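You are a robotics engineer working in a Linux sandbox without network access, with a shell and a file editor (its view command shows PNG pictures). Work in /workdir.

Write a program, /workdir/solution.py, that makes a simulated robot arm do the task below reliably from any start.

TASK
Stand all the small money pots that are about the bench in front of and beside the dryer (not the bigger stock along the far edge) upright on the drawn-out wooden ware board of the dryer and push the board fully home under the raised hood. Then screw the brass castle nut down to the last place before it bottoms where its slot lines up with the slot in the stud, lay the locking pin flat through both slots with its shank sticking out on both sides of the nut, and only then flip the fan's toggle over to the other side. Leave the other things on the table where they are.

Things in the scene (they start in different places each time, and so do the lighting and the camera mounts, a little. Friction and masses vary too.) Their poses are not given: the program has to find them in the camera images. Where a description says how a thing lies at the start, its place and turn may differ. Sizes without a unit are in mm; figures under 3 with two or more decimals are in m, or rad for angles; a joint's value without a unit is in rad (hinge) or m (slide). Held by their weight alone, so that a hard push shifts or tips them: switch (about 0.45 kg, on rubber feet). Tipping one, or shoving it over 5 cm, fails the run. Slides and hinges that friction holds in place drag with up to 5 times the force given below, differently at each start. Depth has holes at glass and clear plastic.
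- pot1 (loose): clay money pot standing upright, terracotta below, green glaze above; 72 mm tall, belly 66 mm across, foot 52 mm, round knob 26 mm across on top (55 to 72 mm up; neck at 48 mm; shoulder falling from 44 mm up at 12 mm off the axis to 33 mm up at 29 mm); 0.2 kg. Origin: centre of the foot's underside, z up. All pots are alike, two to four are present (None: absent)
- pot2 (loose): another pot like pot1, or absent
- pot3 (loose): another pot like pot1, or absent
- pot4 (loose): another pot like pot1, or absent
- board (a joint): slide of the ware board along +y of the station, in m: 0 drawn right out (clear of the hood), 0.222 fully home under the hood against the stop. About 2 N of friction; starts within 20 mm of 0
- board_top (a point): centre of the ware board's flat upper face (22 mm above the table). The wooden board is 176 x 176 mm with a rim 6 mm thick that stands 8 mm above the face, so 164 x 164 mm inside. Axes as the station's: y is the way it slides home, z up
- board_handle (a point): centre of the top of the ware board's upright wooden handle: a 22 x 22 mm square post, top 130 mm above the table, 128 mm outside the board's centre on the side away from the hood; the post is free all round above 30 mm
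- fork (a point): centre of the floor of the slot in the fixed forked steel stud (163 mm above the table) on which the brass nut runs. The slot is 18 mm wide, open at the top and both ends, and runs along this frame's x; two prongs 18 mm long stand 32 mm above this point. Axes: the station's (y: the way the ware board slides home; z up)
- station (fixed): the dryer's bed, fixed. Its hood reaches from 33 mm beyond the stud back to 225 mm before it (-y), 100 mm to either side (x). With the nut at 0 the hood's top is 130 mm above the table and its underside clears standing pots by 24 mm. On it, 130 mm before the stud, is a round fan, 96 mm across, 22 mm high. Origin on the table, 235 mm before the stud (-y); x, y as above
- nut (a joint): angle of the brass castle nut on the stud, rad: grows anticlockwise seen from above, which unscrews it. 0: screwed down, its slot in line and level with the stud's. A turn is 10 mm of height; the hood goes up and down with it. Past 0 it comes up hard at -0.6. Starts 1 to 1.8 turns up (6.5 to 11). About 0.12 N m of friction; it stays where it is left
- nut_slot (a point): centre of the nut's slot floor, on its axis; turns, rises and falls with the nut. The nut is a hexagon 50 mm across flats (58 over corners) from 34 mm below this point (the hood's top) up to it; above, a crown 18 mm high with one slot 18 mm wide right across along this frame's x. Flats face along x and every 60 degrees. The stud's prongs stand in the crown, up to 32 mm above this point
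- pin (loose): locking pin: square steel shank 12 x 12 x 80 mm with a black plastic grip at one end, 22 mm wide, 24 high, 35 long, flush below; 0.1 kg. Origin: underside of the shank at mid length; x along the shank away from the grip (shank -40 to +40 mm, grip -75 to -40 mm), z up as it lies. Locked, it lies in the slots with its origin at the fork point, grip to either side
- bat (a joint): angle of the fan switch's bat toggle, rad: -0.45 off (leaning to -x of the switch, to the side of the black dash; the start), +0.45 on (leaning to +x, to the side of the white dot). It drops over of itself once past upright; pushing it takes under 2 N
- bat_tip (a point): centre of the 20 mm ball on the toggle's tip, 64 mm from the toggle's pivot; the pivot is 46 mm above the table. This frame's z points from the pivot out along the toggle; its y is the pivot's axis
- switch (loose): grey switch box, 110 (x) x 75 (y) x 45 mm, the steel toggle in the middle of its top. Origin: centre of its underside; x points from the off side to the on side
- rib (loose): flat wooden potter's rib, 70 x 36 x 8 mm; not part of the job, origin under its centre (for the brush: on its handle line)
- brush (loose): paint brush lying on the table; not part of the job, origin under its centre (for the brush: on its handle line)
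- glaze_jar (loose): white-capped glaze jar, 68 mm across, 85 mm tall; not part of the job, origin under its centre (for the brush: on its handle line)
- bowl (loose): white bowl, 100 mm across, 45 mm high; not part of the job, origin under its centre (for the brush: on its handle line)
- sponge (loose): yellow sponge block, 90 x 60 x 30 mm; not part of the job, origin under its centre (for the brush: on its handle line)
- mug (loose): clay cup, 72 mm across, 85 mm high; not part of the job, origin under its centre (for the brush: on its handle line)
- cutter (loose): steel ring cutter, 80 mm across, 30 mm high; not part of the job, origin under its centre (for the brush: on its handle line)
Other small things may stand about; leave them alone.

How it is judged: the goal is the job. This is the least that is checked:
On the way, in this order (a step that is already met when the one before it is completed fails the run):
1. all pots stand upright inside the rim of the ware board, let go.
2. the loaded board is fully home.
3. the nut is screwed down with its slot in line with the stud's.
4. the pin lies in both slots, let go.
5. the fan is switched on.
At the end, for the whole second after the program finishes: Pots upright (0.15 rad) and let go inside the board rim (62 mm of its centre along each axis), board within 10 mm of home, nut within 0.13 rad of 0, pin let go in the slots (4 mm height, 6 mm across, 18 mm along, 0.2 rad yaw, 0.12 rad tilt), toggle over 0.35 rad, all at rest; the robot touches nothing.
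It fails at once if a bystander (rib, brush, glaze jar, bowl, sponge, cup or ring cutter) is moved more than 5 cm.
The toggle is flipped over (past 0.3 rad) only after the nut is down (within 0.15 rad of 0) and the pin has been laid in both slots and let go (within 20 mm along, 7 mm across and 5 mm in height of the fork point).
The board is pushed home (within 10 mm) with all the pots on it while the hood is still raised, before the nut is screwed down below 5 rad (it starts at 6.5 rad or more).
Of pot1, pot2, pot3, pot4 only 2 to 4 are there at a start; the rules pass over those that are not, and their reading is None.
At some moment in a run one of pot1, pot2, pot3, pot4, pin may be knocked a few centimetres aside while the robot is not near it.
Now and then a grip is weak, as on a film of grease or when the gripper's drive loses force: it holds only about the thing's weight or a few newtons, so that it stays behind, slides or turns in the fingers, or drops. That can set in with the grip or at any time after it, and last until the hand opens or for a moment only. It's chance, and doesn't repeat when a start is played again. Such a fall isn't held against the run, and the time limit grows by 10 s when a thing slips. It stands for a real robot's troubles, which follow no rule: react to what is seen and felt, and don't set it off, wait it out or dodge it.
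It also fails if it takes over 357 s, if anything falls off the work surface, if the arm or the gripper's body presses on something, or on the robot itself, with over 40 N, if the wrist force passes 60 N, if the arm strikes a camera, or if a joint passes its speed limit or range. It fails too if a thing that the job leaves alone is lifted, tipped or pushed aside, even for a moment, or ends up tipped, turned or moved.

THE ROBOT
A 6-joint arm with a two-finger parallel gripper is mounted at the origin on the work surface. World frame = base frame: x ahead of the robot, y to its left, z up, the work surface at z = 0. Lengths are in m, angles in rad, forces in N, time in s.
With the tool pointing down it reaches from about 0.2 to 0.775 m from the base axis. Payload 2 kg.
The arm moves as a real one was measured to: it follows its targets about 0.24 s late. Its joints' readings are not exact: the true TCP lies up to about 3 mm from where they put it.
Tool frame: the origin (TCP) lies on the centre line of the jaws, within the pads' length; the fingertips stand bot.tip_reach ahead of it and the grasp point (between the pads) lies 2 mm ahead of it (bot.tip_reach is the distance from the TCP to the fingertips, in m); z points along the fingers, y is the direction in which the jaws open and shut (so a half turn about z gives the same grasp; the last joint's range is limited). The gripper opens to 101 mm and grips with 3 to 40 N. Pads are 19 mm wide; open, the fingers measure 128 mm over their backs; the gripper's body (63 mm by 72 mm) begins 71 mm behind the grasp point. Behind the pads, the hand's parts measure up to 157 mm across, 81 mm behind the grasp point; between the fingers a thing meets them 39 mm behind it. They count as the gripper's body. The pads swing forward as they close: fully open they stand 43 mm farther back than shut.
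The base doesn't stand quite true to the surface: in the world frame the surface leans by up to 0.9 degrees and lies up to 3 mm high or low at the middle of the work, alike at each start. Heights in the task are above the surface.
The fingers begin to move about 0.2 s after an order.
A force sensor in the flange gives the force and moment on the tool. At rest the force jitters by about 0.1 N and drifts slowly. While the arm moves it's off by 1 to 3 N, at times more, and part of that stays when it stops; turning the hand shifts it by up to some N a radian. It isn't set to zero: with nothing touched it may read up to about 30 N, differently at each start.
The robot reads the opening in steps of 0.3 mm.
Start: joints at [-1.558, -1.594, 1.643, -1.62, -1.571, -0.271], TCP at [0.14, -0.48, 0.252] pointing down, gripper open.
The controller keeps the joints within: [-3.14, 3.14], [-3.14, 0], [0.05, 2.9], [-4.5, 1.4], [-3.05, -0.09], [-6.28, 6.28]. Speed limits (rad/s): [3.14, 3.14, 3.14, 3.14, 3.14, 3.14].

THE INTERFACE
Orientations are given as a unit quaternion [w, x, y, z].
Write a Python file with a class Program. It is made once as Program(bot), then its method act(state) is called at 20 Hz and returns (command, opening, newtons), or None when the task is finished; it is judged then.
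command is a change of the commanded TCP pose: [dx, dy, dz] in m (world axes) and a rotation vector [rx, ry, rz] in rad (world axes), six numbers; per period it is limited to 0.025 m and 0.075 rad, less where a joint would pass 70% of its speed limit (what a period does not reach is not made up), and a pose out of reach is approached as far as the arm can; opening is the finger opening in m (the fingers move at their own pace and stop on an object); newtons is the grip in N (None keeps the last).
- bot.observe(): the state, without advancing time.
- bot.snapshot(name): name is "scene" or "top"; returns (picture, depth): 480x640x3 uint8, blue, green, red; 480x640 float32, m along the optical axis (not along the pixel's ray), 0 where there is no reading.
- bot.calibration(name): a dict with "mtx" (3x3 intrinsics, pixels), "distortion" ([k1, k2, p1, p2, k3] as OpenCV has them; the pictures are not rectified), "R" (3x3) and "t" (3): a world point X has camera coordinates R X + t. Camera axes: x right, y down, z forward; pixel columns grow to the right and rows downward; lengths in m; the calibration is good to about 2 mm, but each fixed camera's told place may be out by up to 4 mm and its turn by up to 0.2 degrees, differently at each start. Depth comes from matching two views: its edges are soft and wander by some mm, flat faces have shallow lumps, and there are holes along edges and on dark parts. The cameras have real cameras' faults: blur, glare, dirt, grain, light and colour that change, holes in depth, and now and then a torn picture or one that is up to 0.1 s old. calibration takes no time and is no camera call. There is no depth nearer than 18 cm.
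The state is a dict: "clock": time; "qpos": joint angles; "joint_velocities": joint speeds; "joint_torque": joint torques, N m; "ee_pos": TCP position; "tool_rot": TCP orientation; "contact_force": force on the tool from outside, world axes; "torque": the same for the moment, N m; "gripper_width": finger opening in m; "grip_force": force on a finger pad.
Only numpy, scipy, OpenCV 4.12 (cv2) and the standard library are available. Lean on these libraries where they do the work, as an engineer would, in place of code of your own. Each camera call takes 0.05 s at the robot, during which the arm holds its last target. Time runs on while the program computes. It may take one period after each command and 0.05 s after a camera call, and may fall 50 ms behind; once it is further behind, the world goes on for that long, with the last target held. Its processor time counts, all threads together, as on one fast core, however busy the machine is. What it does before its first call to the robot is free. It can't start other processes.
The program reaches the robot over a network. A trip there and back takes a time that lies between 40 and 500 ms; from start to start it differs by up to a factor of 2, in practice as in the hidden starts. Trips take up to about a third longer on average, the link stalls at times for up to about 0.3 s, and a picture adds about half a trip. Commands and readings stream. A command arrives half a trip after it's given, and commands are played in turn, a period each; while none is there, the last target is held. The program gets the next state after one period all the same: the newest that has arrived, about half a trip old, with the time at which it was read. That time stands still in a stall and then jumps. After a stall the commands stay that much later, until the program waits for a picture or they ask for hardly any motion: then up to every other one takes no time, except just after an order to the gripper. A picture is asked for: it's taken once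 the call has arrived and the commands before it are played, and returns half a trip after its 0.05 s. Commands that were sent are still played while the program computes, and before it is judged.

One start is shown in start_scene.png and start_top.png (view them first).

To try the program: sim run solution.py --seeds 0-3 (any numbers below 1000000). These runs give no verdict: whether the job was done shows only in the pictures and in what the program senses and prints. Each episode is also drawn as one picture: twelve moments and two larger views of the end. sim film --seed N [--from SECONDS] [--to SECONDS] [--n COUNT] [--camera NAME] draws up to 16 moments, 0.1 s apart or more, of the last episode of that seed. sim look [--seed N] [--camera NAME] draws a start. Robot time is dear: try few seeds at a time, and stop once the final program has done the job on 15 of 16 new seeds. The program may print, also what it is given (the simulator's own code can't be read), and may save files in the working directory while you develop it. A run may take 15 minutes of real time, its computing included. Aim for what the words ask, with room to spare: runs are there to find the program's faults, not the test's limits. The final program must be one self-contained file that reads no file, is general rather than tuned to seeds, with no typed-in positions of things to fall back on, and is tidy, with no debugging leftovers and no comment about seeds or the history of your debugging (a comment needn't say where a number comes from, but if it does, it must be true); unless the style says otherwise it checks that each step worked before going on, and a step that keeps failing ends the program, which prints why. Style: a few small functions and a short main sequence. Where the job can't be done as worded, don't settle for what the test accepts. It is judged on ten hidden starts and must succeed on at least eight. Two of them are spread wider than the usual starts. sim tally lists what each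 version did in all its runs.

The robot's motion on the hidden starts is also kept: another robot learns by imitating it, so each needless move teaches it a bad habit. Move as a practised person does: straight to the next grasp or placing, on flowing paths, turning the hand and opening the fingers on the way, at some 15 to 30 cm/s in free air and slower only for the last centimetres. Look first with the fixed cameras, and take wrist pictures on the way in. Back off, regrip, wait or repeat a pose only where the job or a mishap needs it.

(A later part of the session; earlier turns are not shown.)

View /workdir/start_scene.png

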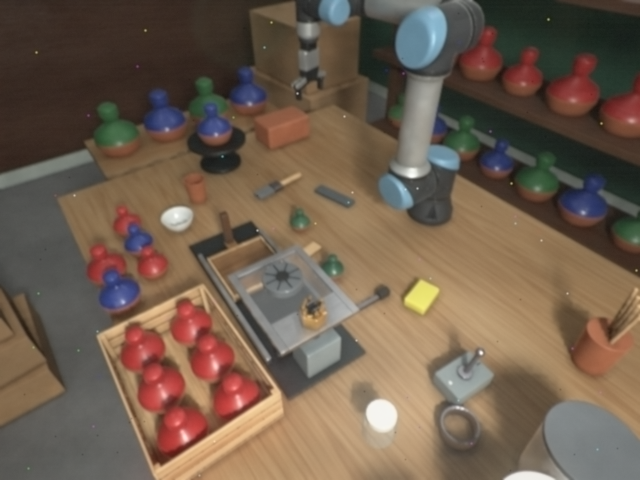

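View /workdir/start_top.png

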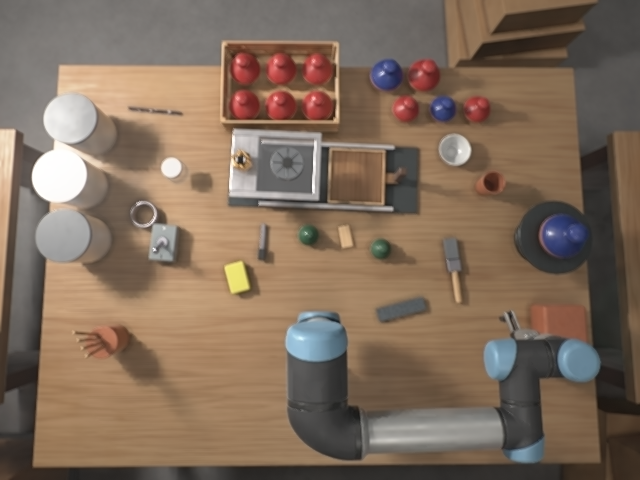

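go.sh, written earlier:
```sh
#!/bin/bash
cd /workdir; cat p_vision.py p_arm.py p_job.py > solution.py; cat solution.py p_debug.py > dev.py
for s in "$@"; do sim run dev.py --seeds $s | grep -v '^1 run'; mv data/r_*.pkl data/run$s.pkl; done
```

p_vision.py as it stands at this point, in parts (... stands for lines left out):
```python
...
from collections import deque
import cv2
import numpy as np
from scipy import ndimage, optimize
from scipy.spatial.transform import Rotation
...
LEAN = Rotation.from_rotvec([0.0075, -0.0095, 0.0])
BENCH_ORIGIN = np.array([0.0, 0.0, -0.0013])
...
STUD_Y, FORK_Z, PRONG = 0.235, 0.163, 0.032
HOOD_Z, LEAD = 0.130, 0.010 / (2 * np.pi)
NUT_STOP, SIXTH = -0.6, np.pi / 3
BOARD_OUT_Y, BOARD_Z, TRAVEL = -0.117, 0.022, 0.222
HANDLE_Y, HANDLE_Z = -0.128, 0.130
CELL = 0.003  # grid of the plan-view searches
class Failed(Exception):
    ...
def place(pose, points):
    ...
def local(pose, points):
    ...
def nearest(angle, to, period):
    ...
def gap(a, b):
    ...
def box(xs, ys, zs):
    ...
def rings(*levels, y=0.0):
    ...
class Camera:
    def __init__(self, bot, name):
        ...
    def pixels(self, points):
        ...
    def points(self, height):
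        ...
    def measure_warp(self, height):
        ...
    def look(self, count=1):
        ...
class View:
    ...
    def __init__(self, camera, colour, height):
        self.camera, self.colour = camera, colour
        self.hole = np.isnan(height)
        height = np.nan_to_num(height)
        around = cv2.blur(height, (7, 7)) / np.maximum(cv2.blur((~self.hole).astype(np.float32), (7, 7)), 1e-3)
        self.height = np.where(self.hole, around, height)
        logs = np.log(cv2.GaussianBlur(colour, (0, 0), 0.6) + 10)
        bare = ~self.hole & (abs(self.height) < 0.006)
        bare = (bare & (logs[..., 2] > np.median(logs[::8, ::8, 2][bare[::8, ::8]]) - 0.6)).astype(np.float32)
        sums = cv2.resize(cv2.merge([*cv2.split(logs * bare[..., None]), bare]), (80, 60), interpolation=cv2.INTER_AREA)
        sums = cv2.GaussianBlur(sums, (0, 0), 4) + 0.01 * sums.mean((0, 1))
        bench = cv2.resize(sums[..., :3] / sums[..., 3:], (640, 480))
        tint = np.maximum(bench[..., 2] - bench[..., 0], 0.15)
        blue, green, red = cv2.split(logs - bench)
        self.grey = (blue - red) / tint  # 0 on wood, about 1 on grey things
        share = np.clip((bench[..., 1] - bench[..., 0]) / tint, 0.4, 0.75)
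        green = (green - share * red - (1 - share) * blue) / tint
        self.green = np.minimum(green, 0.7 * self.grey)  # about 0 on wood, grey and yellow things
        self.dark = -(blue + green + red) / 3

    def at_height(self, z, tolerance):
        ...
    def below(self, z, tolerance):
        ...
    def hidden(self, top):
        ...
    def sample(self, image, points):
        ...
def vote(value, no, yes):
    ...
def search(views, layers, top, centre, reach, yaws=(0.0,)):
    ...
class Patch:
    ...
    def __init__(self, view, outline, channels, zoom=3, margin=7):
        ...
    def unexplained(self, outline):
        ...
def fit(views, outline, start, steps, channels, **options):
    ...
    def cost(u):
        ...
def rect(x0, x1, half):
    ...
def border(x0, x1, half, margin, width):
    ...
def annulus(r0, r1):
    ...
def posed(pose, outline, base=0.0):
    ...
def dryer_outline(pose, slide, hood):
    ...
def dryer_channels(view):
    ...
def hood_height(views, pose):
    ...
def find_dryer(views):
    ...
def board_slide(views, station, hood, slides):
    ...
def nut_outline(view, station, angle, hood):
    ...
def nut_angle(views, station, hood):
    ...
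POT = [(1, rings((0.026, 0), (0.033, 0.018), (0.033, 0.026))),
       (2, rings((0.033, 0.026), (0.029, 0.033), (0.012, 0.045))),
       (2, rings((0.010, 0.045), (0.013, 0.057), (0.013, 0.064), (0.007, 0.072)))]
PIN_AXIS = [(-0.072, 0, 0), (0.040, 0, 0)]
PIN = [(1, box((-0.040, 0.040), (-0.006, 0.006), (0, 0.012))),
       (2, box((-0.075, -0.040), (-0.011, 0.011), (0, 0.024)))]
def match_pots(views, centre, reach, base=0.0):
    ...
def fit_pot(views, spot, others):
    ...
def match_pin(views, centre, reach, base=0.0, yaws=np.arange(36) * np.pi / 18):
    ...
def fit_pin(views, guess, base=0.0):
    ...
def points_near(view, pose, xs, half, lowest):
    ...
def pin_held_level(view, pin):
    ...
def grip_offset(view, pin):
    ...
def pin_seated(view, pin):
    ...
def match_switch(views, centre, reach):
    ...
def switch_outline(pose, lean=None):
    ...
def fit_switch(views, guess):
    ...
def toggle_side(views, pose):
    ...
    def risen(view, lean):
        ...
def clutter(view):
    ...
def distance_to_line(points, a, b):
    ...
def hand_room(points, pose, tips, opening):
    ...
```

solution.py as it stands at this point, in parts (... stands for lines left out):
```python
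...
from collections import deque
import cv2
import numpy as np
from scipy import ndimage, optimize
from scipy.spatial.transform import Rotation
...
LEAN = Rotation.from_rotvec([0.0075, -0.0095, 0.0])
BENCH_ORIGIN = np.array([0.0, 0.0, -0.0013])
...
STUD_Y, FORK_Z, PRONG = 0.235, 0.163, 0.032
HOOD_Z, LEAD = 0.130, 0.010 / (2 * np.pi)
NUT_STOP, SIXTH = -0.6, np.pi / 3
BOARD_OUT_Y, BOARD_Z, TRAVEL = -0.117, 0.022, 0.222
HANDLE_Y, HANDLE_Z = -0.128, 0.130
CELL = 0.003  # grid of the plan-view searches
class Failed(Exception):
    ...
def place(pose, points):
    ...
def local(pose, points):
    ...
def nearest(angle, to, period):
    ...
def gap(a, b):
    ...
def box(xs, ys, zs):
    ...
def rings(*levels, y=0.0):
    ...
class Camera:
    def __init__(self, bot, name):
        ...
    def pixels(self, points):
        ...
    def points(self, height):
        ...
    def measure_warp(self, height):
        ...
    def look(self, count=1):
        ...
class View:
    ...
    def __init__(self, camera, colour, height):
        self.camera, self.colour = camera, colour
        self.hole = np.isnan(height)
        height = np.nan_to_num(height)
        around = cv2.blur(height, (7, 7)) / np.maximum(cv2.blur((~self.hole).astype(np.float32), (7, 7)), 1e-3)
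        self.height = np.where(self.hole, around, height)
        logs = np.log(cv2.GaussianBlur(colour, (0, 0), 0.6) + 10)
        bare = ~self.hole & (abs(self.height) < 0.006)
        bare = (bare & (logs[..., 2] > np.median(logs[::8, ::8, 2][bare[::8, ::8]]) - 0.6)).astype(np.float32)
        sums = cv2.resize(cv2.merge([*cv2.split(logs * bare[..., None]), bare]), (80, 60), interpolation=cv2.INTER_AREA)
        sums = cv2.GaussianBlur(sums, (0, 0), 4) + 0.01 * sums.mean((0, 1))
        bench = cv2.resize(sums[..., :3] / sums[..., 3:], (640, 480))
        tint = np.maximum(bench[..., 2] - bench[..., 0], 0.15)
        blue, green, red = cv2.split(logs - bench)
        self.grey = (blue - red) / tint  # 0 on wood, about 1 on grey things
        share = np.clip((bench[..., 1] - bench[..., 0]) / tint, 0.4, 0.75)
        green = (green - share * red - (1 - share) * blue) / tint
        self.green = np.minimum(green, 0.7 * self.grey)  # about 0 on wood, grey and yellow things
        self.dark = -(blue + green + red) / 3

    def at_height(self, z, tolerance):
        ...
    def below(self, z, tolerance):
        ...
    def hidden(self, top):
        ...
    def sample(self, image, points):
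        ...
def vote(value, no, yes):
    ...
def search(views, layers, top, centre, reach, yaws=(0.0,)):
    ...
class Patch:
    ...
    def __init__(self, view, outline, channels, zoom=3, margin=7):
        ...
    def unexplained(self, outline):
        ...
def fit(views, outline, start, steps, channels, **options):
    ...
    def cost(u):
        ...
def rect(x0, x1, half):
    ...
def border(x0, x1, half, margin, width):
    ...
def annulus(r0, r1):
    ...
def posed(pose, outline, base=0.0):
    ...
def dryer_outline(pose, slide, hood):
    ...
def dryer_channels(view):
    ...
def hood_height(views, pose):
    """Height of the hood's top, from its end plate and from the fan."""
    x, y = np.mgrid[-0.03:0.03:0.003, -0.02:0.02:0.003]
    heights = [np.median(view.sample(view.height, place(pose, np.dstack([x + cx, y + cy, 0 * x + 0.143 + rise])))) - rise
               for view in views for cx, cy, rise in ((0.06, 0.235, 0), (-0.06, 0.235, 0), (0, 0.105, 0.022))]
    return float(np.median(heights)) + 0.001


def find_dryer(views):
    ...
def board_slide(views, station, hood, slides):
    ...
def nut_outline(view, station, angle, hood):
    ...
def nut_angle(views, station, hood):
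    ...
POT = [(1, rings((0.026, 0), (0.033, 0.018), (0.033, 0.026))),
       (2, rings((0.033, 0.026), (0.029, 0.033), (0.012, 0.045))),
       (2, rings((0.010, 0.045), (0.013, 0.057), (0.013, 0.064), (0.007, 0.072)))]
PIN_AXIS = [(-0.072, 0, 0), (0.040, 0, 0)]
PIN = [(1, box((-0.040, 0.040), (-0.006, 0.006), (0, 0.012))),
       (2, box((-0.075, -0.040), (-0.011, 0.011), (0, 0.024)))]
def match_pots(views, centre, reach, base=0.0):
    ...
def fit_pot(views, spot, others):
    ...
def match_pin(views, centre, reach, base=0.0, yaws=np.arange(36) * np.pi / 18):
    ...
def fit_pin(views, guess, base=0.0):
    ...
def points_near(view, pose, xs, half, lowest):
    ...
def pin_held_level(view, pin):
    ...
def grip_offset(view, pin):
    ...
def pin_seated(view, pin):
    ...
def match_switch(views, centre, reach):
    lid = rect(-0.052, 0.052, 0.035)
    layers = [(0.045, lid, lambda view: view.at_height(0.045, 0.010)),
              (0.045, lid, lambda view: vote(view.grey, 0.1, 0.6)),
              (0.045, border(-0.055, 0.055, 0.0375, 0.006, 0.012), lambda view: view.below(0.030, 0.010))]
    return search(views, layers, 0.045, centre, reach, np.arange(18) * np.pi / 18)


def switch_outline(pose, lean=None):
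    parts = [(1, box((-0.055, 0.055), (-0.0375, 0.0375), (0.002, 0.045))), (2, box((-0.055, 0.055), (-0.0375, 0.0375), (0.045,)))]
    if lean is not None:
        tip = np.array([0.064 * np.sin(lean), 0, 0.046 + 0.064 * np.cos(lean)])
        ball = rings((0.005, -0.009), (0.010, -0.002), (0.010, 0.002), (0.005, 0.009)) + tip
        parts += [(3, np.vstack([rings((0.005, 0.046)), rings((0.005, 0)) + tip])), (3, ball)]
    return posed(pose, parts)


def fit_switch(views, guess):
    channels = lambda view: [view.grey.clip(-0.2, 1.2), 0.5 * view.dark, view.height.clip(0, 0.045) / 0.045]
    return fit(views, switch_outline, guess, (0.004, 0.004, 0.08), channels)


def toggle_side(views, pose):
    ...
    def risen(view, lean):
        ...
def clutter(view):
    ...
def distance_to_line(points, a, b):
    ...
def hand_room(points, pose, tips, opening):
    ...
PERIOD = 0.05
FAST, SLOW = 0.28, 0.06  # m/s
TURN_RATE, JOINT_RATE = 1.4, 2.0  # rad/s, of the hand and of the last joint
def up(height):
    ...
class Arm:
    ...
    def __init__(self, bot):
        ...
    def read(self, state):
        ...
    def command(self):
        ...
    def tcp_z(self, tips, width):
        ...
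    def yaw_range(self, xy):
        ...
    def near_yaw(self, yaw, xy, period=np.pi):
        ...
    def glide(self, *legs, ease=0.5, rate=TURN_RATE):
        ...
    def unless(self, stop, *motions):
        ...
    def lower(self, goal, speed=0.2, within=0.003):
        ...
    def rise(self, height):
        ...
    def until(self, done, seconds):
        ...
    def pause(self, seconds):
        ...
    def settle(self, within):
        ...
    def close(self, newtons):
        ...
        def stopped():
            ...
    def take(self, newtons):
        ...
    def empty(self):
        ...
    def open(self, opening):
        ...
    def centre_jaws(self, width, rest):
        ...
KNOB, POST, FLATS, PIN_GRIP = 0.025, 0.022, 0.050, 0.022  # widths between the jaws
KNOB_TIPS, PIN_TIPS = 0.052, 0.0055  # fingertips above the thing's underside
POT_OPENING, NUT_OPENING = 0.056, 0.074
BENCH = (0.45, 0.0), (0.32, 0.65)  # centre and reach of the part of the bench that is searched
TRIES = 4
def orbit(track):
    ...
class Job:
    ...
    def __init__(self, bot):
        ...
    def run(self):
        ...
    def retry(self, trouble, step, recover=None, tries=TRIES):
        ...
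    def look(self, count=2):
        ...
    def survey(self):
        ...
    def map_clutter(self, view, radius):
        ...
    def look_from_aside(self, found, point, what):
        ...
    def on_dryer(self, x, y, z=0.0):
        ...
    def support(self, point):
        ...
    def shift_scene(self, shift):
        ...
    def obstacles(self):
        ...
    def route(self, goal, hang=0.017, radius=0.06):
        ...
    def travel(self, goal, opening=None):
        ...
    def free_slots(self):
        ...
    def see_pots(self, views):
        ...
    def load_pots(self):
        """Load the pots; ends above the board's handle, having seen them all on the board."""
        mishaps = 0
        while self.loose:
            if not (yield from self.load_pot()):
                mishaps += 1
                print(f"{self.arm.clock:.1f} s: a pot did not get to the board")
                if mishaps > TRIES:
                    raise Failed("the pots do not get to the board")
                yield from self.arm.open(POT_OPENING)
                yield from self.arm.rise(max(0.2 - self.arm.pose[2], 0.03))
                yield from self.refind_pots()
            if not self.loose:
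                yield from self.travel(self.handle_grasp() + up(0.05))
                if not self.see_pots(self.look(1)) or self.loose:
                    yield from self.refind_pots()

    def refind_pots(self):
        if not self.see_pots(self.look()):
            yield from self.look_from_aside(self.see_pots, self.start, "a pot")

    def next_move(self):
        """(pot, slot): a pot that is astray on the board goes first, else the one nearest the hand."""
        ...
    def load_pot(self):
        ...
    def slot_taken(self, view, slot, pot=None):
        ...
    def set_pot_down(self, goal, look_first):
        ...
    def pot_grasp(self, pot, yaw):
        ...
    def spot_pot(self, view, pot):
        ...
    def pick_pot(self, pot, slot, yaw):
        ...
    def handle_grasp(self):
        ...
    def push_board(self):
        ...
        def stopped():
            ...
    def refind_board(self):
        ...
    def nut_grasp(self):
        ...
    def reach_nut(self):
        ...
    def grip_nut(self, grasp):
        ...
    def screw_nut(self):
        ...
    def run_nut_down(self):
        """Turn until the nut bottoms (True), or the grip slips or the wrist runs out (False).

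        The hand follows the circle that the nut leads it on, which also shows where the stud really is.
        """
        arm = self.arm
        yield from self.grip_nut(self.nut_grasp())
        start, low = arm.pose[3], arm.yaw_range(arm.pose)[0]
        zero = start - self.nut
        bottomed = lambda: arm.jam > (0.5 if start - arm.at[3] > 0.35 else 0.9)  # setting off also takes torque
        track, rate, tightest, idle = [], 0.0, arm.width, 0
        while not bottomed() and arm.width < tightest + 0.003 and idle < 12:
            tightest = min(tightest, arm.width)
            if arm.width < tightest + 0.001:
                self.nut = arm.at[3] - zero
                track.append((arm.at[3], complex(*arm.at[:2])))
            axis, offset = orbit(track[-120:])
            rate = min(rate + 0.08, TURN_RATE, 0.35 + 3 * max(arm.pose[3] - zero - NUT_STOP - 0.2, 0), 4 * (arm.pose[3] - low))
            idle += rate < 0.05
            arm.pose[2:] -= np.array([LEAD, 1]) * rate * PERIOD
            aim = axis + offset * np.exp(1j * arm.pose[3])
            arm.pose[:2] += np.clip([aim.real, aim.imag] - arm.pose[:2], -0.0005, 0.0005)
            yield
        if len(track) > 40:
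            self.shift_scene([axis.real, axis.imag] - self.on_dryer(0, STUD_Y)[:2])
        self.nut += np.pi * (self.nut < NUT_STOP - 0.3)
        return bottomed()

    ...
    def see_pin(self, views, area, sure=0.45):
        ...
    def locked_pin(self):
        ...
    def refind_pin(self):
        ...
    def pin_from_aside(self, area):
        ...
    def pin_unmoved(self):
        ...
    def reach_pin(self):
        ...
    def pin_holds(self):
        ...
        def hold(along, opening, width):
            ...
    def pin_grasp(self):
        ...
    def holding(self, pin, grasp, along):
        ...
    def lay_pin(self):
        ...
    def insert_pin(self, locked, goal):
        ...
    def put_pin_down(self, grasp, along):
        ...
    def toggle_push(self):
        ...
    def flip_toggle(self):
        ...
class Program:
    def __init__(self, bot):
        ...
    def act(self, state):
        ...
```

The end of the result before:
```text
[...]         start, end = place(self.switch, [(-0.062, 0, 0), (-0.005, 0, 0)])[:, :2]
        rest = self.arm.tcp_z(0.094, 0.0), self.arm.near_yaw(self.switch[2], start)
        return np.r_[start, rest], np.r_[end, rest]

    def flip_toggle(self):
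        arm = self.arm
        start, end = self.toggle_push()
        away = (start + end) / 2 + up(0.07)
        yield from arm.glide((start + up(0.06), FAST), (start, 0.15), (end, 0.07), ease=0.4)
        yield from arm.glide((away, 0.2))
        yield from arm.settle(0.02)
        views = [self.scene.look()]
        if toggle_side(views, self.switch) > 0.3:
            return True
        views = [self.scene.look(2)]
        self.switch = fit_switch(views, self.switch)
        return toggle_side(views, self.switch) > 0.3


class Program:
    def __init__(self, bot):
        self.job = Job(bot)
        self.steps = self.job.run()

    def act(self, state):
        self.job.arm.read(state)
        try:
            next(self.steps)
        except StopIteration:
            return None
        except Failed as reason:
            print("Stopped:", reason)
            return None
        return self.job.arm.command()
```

```bash
cd /workdir && cat t.py go.sh; grep -n "print('" p_*.py | head -40; sim tally | tail -30
```

```text
import pickle,time,sys
from p_vision import *
class Bot:
    def __init__(s,i): s.d=pickle.load(open(f'data/s{i}.pkl','rb')); s.k={'top':0,'scene':0}
    def calibration(s,n): return s.d[n+'_cal']
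    def snapshot(s,n): s.k[n]+=1; return s.d[n][(s.k[n]-1)%3]
def draw(view,outline,zoom=3,margin=15,size=None):
    uv=view.camera.pixels(np.vstack([p for _,p in outline])); c=(uv.min(0)+uv.max(0))/2
    size=np.array(size if size is not None else (uv.max(0)-uv.min(0)+2*margin)).astype(int); o=np.maximum(c-size/2,0).astype(int); o=np.minimum(o,[640,480]-size)
    im=cv2.resize(view.colour[o[1]:o[1]+size[1],o[0]:o[0]+size[0]].clip(0,255).astype(np.uint8),None,fx=zoom,fy=zoom,interpolation=cv2.INTER_CUBIC)
    for l,p in outline:
        q=((view.camera.pixels(p)-o+.5)*zoom-.5)*16
        cv2.polylines(im,[cv2.convexHull(q.astype(np.int32))],True,(255,0,255),1,cv2.LINE_AA,4)
    return im
def tile(L,n):
    L=L+[L[0]*0]*(-len(L)%n); return np.vstack([np.hstack(L[i:i+n]) for i in range(0,len(L),n)])
def replay(seed):
    from lg import load
    cal,L=load(seed); S=[s for r in L for s in r['shots']]
    class B:
        def __init__(s): s.q=[]
        def calibration(s,n): return cal[n]
        def snapshot(s,n): return s.q.pop(0)
    b=B(); C={n:Camera(b,n) for n in cal}
    def view(*ks):
        b.q=[S[k][2] for k in ks]; return C[S[ks[0]][1]].look(len(ks))
    return S,view
#!/bin/bash
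cd /workdir; cat p_vision.py p_arm.py p_job.py p_prog.py > solution.py; cat solution.py p_debug.py > dev.py
for s in "$@"; do sim run dev.py --seeds $s | grep -v '^1 run'; mv data/r_*.pkl data/run$s.pkl; done
p_arm.py:144:        print('centre', round(self.width, 4), round(push, 1), (shift * 1000).round(1))
p_inject.py:15:            if m.endswith(mark) and s.cnt[m] == occ and s.k == tick: s.left = dur; s.op = op; print('INJECT', mark, st['clock'])
p_job.py:69:        print('survey', self.station.round(4), round(self.slide, 4), round(self.nut, 2), round((self.hood - HOOD_Z) / LEAD, 2), len(self.loose))
p_job.py:153:        print('pots', [round(float(f[0]), 2) for f in found], [(local(self.station, p) * 1000 - [0, (BOARD_OUT_Y + self.slide) * 1000, 0]).round().tolist() for p in pots])
p_job.py:246:        print('spot', round(float(score), 2), ((seen - pot)[:2] * 1000).round(1))
p_job.py:292:        print('home', round((arm.at - home) @ ahead, 4), stopped(), np.median(drags).round(1), arm.width)
p_job.py:303:        print('slide', self.slide)
p_job.py:343:        print('nut width', arm.width)
p_job.py:372:        print('stop', round(self.nut, 3), round(arm.jam, 2), tightest, arm.width)
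p_job.py:374:            print('axis', (([axis.real, axis.imag] - self.on_dryer(0, STUD_Y)[:2]) * 1000).round(1), abs(offset))
p_job.py:386:        print('see pin', [(round(float(s), 2), p.round(3).tolist(), b) for s, p, b in found])
p_job.py:418:        print('spot pin', round(float(before), 2), round(float(score), 2), ((now - was) * 1000).round(1).tolist())
p_job.py:452:        print('hold', round(room, 4), along, opening)
p_vision.py:393:    print('level', len(shank), np.percentile(shank[:, 2], [20, 80]) - pin[3] if len(shank) else 0)
p_vision.py:402:    print('grip', len(grip), np.r_[np.median(grip[:, :2], 0) + (0.055, 0), np.percentile(grip[:, 2], 80) - FORK_Z - 0.023].round(4))
versions 1-4: 14 runs
version 5, dev.py: 1 runs, on seeds 1; peak wrist force 25 N, highest fall 0 mm, largest shift of a thing to be left alone 0 mm
version 6, dev.py: 1 runs, on seeds 1; peak wrist force 22 N, highest fall 0 mm, largest shift of a thing to be left alone 2 mm
version 7, dev.py: 1 runs, on seeds 7; peak wrist force 6 N, highest fall 140 mm, largest shift of a thing to be left alone 234 mm
version 8, dev.py: 2 runs, on seeds 0,9; peak wrist force 1 N, highest fall 0 mm, largest shift of a thing to be left alone 0 mm
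version 9, dev.py: 2 runs, on seeds 0,9; peak wrist force 32 N, highest fall 0 mm, largest shift of a thing to be left alone 16 mm
version 10, dev.py: 4 runs, on seeds 2-5; peak wrist force 31 N, highest fall 0 mm, largest shift of a thing to be left alone 32 mm
version 11, dev.py: 4 runs, on seeds 3,6,8,10; peak wrist force 33 N, highest fall 1 mm, largest shift of a thing to be left alone 34 mm
version 12, dev.py: 1 runs, on seeds 7; peak wrist force 48 N, highest fall 2 mm, largest shift of a thing to be left alone 0 mm
version 13, dev.py: 1 runs, on seeds 11; peak wrist force 62 N, highest fall 54 mm, largest shift of a thing to be left alone 0 mm
version 14, dev.py: 1 runs, on seeds 11; peak wrist force 38 N, highest fall 58 mm, largest shift of a thing to be left alone 135 mm
version 15, dev.py: 1 runs, on seeds 7; peak wrist force 30 N, highest fall 56 mm, largest shift of a thing to be left alone 0 mm
version 16, dev.py: 5 runs, on seeds 2,20-23; peak wrist force 32 N, highest fall 4 mm, largest shift of a thing to be left alone 4 mm
The program as it stands hasn't run.
```

```bash
cd /workdir && cat > chk.py <<'E'
import sys
import p_vision as V
from t import *
orig=V.View.__init__
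for i in range(12):
    b=Bot(i); C=[Camera(b,'top'),Camera(b,'scene')]; vs=[c.look(2) for c in C]
    st,sl,hood=find_dryer(vs); n=nut_angle(vs,st,hood)
    m=match_pin(vs,(0.45,0),(0.32,0.65)); p=fit_pin(vs,m[0][1])
    ms=match_pin(vs[1:],p,0.2)
    print(i,st.round(4),round(sl,4),round(n,2),round((hood-HOOD_Z)/LEAD,2),'pin',[round(float(s),2) for s,_ in m[:2]],[round(float(s),2) for s,_ in ms[:2]],p.round(4))
E
python3 chk.py; cp p_vision.py p_vision_old.py
python3 - <<'E'
s=open('p_vision.py').read()
s=s.replace("""        green = (green - share * red - (1 - share) * blue) / tint
        self.green = np.minimum(green, 0.7 * self.grey)""","""        excess = (green - share * red - (1 - share) * blue) / tint
        self.green = np.minimum(excess, 0.7 * self.grey)""")
open('p_vision.py','w').write(s)
E
echo; python3 chk.py
```

```text
0 [ 0.5927 -0.0308  0.0836] 0.007 9.06 9.32 pin [0.84, 0.4] [0.93, 0.47] [0.4518 0.304  0.0562 0.    ]
1 [0.6289 0.0311 0.0898] 0.0011 10.1 9.65 pin [0.8, 0.39] [0.73, 0.29] [0.3978 0.25   5.9223 0.    ]
2 [ 0.586  -0.0575 -0.0821] 0.0004 6.59 6.86 pin [0.86, 0.38] [0.88, 0.32] [0.4106 0.2468 0.2309 0.    ]
3 [0.6179 0.0625 0.0147] 0.0158 8.19 8.25 pin [0.75, 0.43] [0.69, 0.32] [0.4014 0.1936 5.7257 0.    ]
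4 [ 0.6356  0.0009 -0.084 ] 0.0171 8.17 8.04 pin [0.79, 0.37] [0.9, 0.48] [0.3421 0.2804 0.2738 0.    ]
5 [ 0.6219 -0.0864 -0.046 ] -0.0018 10.66 11.12 pin [0.84, 0.41] [0.86, 0.36] [0.4163 0.1539 5.6457 0.    ]
6 [ 0.6053 -0.0039 -0.0231] 0.0134 8.38 8.77 pin [0.85, 0.41] [0.88, 0.39] [0.346  0.3129 0.228  0.    ]
7 [ 0.6289 -0.0078 -0.0524] 0.0085 10.38 10.25 pin [0.84, 0.44] [0.83, 0.38] [0.4112 0.1777 5.9621 0.    ]
8 [ 0.6269 -0.0089  0.0551] 0.0061 7.68 7.09 pin [0.74, 0.34] [0.62, 0.31] [0.4268 0.2049 6.0586 0.    ]
9 [0.6155 0.0875 0.0589] 0.0036 9.22 9.15 pin [0.6, 0.38] [0.36, 0.33] [0.4361 0.1948 0.3715 0.    ]
10 [ 0.6369 -0.0138 -0.0705] 0.0106 6.95 7.34 pin [0.79, 0.4] [0.75, 0.32] [0.4215 0.1491 5.8991 0.    ]
11 [ 6.157e-01 -3.000e-04 -9.290e-02] 0.0045 10.9 10.7 pin [0.59, 0.43] [0.7, 0.32] [ 0.436   0.1627 -0.0608  0.    ]

0 [ 0.5925 -0.0312  0.0824] 0.0066 8.99 9.32 pin [0.9, 0.42] [0.93, 0.47] [0.4522 0.3047 0.0726 0.    ]
1 [0.6289 0.0308 0.0889] 0.0019 10.17 9.65 pin [0.82, 0.4] [0.73, 0.31] [0.3987 0.2499 5.9253 0.    ]
2 [ 0.586  -0.0571 -0.0807] 0.0004 6.59 6.86 pin [0.86, 0.39] [0.89, 0.34] [0.4123 0.2471 0.2613 0.    ]
3 [0.6181 0.0624 0.0145] 0.0159 8.19 8.25 pin [0.75, 0.42] [0.71, 0.33] [0.4022 0.1934 5.7351 0.    ]
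4 [ 0.6356  0.0008 -0.0856] 0.0171 8.17 8.04 pin [0.79, 0.36] [0.9, 0.49] [0.3446 0.281  0.2747 0.    ]
5 [ 0.6221 -0.086  -0.0441] -0.0013 10.66 11.12 pin [0.83, 0.41] [0.87, 0.37] [0.4152 0.154  5.6546 0.    ]
6 [ 0.6053 -0.0039 -0.0226] 0.0142 8.38 8.77 pin [0.85, 0.41] [0.88, 0.39] [0.3465 0.3131 0.2219 0.    ]
7 [ 0.6289 -0.0078 -0.0524] 0.0085 10.38 10.25 pin [0.83, 0.45] [0.83, 0.39] [0.412  0.1777 5.9686 0.    ]
8 [ 0.6273 -0.0091  0.0574] 0.0072 7.68 7.09 pin [0.74, 0.34] [0.63, 0.3] [0.4277 0.2049 6.0672 0.    ]
9 [0.6154 0.0874 0.0588] 0.0041 9.22 9.15 pin [0.6, 0.39] [0.36, 0.33] [0.4358 0.1946 0.3871 0.    ]
10 [ 0.637  -0.0141 -0.0705] 0.0114 6.88 7.34 pin [0.79, 0.42] [0.74, 0.33] [0.422  0.1493 5.9018 0.    ]
11 [ 6.158e-01  1.000e-04 -9.060e-02] 0.0036 10.83 10.7 pin [0.6, 0.44] [0.71, 0.32] [ 0.4355  0.162  -0.0686  0.    ]
```

```bash
cd /workdir && python3 - <<'E'
s=open('p_vision.py').read()
a=s.index("def switch_outline"); b=s.index("def fit_switch")
s=s[:a]+'''def switch_outline(pose):
    lid = (-0.055, 0.055), (-0.0375, 0.0375)
    return posed(pose, [(1, box(*lid, (0.002, 0.045))), (2, box(*lid, (0.045,)))])


'''+s[b:]
s=s.replace("self.camera, self.colour = camera, colour","self.camera = camera")
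s=s.replace("    return float(np.median(heights)) + 0.001","    return float(np.median(heights)) + 0.001  # these faces read about 1 mm low")
open('p_vision.py','w').write(s)
s=open('p_job.py').read()
old=s[s.index("        mishaps = 0\n"):s.index("    def refind_pots")]
new='''        for _ in range(len(self.loose) + 2 * TRIES):
            if not (yield from self.load_pot()):
                print(f"{self.arm.clock:.1f} s: a pot did not get to the board")
                yield from self.arm.open(POT_OPENING)
                yield from self.arm.rise(max(0.2 - self.arm.pose[2], 0.03))
                yield from self.refind_pots()
            if not self.loose:
                yield from self.travel(self.handle_grasp() + up(0.05))
                if not self.see_pots(self.look(1)) or self.loose:
                    yield from self.refind_pots()
            if not self.loose:
                return
        raise Failed("the pots do not get to the board")

'''
print(old)
s=s.replace(old,new)
s=s.replace("            idle += rate < 0.05\n","            idle += rate < 0.05  # periods spent at the end of the wrist's range\n")
open('p_job.py','w').write(s)
E
cat > build.sh <<'E'
cd /workdir; cat p_vision.py p_arm.py p_job.py p_prog.py > with_prints.py; grep -v "^ *print('" with_prints.py > solution.py; python3 -m pyflakes solution.py 2>/dev/null; python3 -c "import solution"
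E
bash build.sh; cat p_debug.py; time sim run solution.py --seeds 100-103
```

```text
        mishaps = 0
        while self.loose:
            if not (yield from self.load_pot()):
                mishaps += 1
                print(f"{self.arm.clock:.1f} s: a pot did not get to the board")
                if mishaps > TRIES:
                    raise Failed("the pots do not get to the board")
                yield from self.arm.open(POT_OPENING)
                yield from self.arm.rise(max(0.2 - self.arm.pose[2], 0.03))
                yield from self.refind_pots()
            if not self.loose:
                yield from self.travel(self.handle_grasp() + up(0.05))
                if not self.see_pots(self.look(1)) or self.loose:
                    yield from self.refind_pots()




import pickle, time, traceback
_P = Program
class _Bot:
    def __init__(s, bot): s.b = bot; s.tip_reach = bot.tip_reach; s.shots = []; s.clock = 0
    def observe(s): return s.b.observe()
    def calibration(s, n): return s.b.calibration(n)
    def snapshot(s, n):
        r = s.b.snapshot(n); f = '/workdir/data/shot_%d.npz' % time.time_ns(); np.savez(f, r[0], r[1]); s.shots.append((s.clock, n, f)); return r
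class Program(_P):
    def __init__(s, bot):
        s.b = _Bot(bot); s.log = []; s.name = '/workdir/data/r_%d' % time.time_ns(); _P.__init__(s, s.b); s.n = 0
        s.f = open(s.name + '.pkl', 'wb'); pickle.dump({n: bot.calibration(n) for n in ('top', 'scene')}, s.f)
    def act(s, st):
        s.b.clock = st['clock']
        try: r = _P.act(s, st)
        except Exception: print(traceback.format_exc()); r = None
        a = s.job.arm
        g = s.steps; names = []
        while g is not None and getattr(g, 'gi_frame', None): names.append(g.gi_code.co_name); g = g.gi_yieldfrom
        pickle.dump(dict(t=st['clock'], mark=getattr(s.job, 'mark', '/'.join(names[1:])), cmd=a.pose.copy(), at=a.at, f=a.force, tq=st['torque'], w=a.width, sq=a.squeeze, op=a.opening, q=st['qpos'], shots=s.b.shots), s.f); s.f.flush()
        s.b.shots = []
        return r
seed 100: ran (83.53 s, 1.77 s of it while the program computed)
  peaks (forces smoothed over 0.04 s; joint_speed as a share of its limit): {'wrist_N': 23.46, 'joint_speed': 0.44}
  printed:
    69.5 s: the pin does not lie in the slots yet
    Done.
seed 101: ran (73.42 s, 1.57 s of it while the program computed)
  peaks (forces smoothed over 0.04 s; joint_speed as a share of its limit): {'wrist_N': 22.28, 'joint_speed': 0.44}
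  printed:
    Done.
seed 102: ran (61.64 s, 1.68 s of it while the program computed)
  peaks (forces smoothed over 0.04 s; joint_speed as a share of its limit): {'wrist_N': 26.96, 'joint_speed': 0.45}
  printed:
    Done.
seed 103: ran (63.09 s, 2.32 s of it while the program computed)
  peaks (forces smoothed over 0.04 s; joint_speed as a share of its limit): {'wrist_N': 21.83, 'joint_speed': 0.45}
  printed:
    Done.
seed 100 drawn, picture: /workdir/pics/film_42_100.png
seed 101 drawn, picture: /workdir/pics/film_42_101.png
seed 102 drawn, picture: /workdir/pics/film_42_102.png
seed 103 drawn, picture: /workdir/pics/film_42_103.png
4 run

real	3m9.102s
user	0m0.032s
sys	0m0.011s
```

View /workdir/pics/film_42_100.png

```bash
cd /workdir && sim tally | tail -3; sim film --seed 100 --from 54 --to 76 --n 16
```

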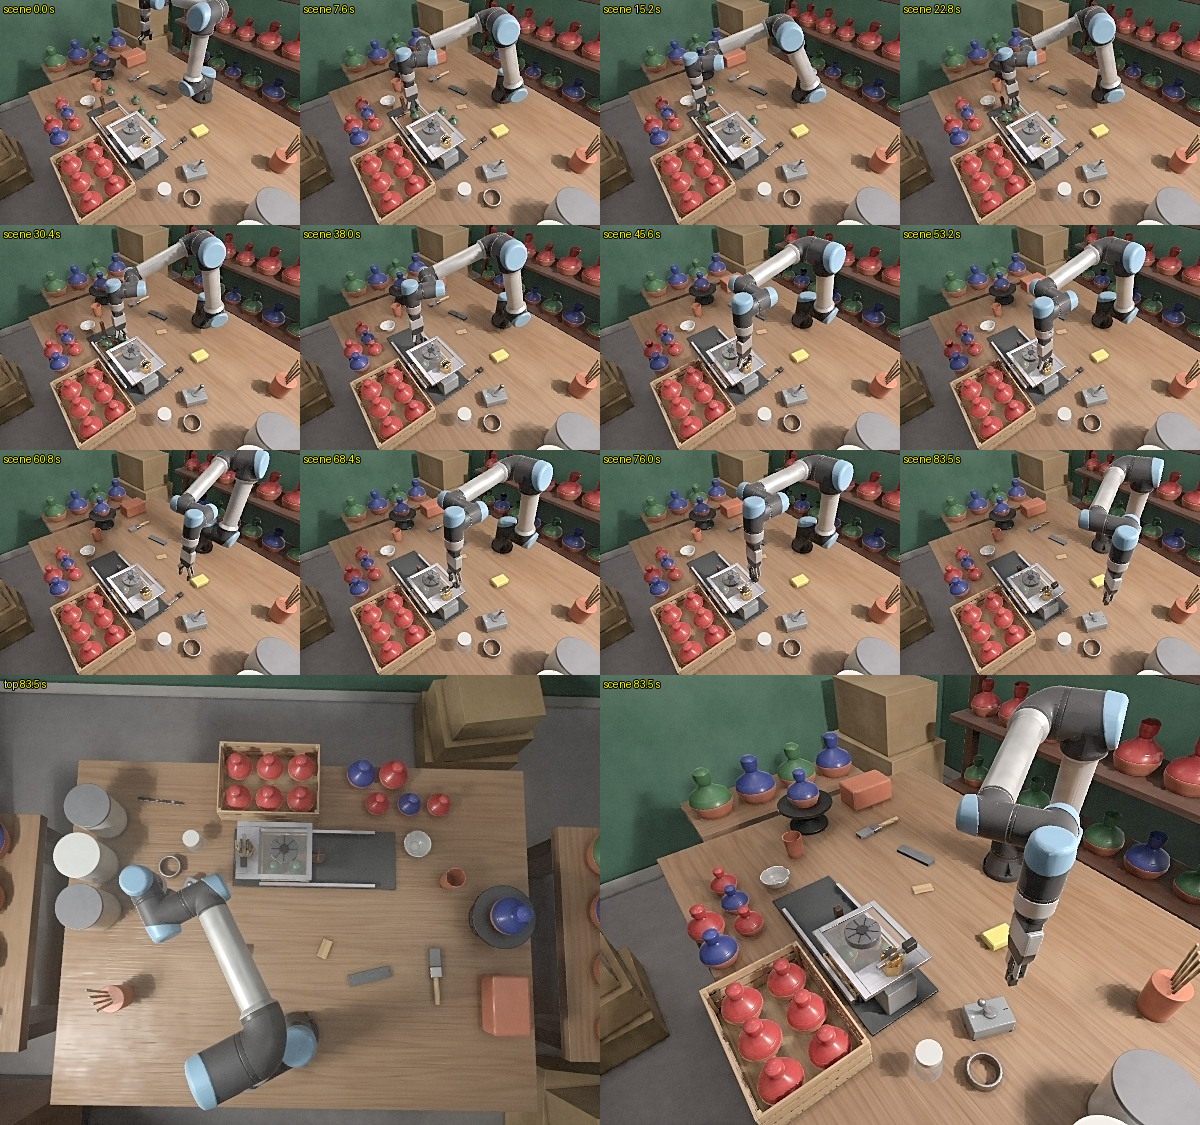

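```text
version 15, dev.py: 1 runs, on seeds 7; peak wrist force 30 N, highest fall 56 mm, largest shift of a thing to be left alone 0 mm
version 16, dev.py: 5 runs, on seeds 2,20-23; peak wrist force 32 N, highest fall 4 mm, largest shift of a thing to be left alone 4 mm
version 17, solution.py as it stands: 4 runs, on seeds 100-103; peak wrist force 27 N, highest fall 0 mm, largest shift of a thing to be left alone 0 mm
picture: /workdir/pics/part_2_100.png
```

View /workdir/pics/part_2_100.png

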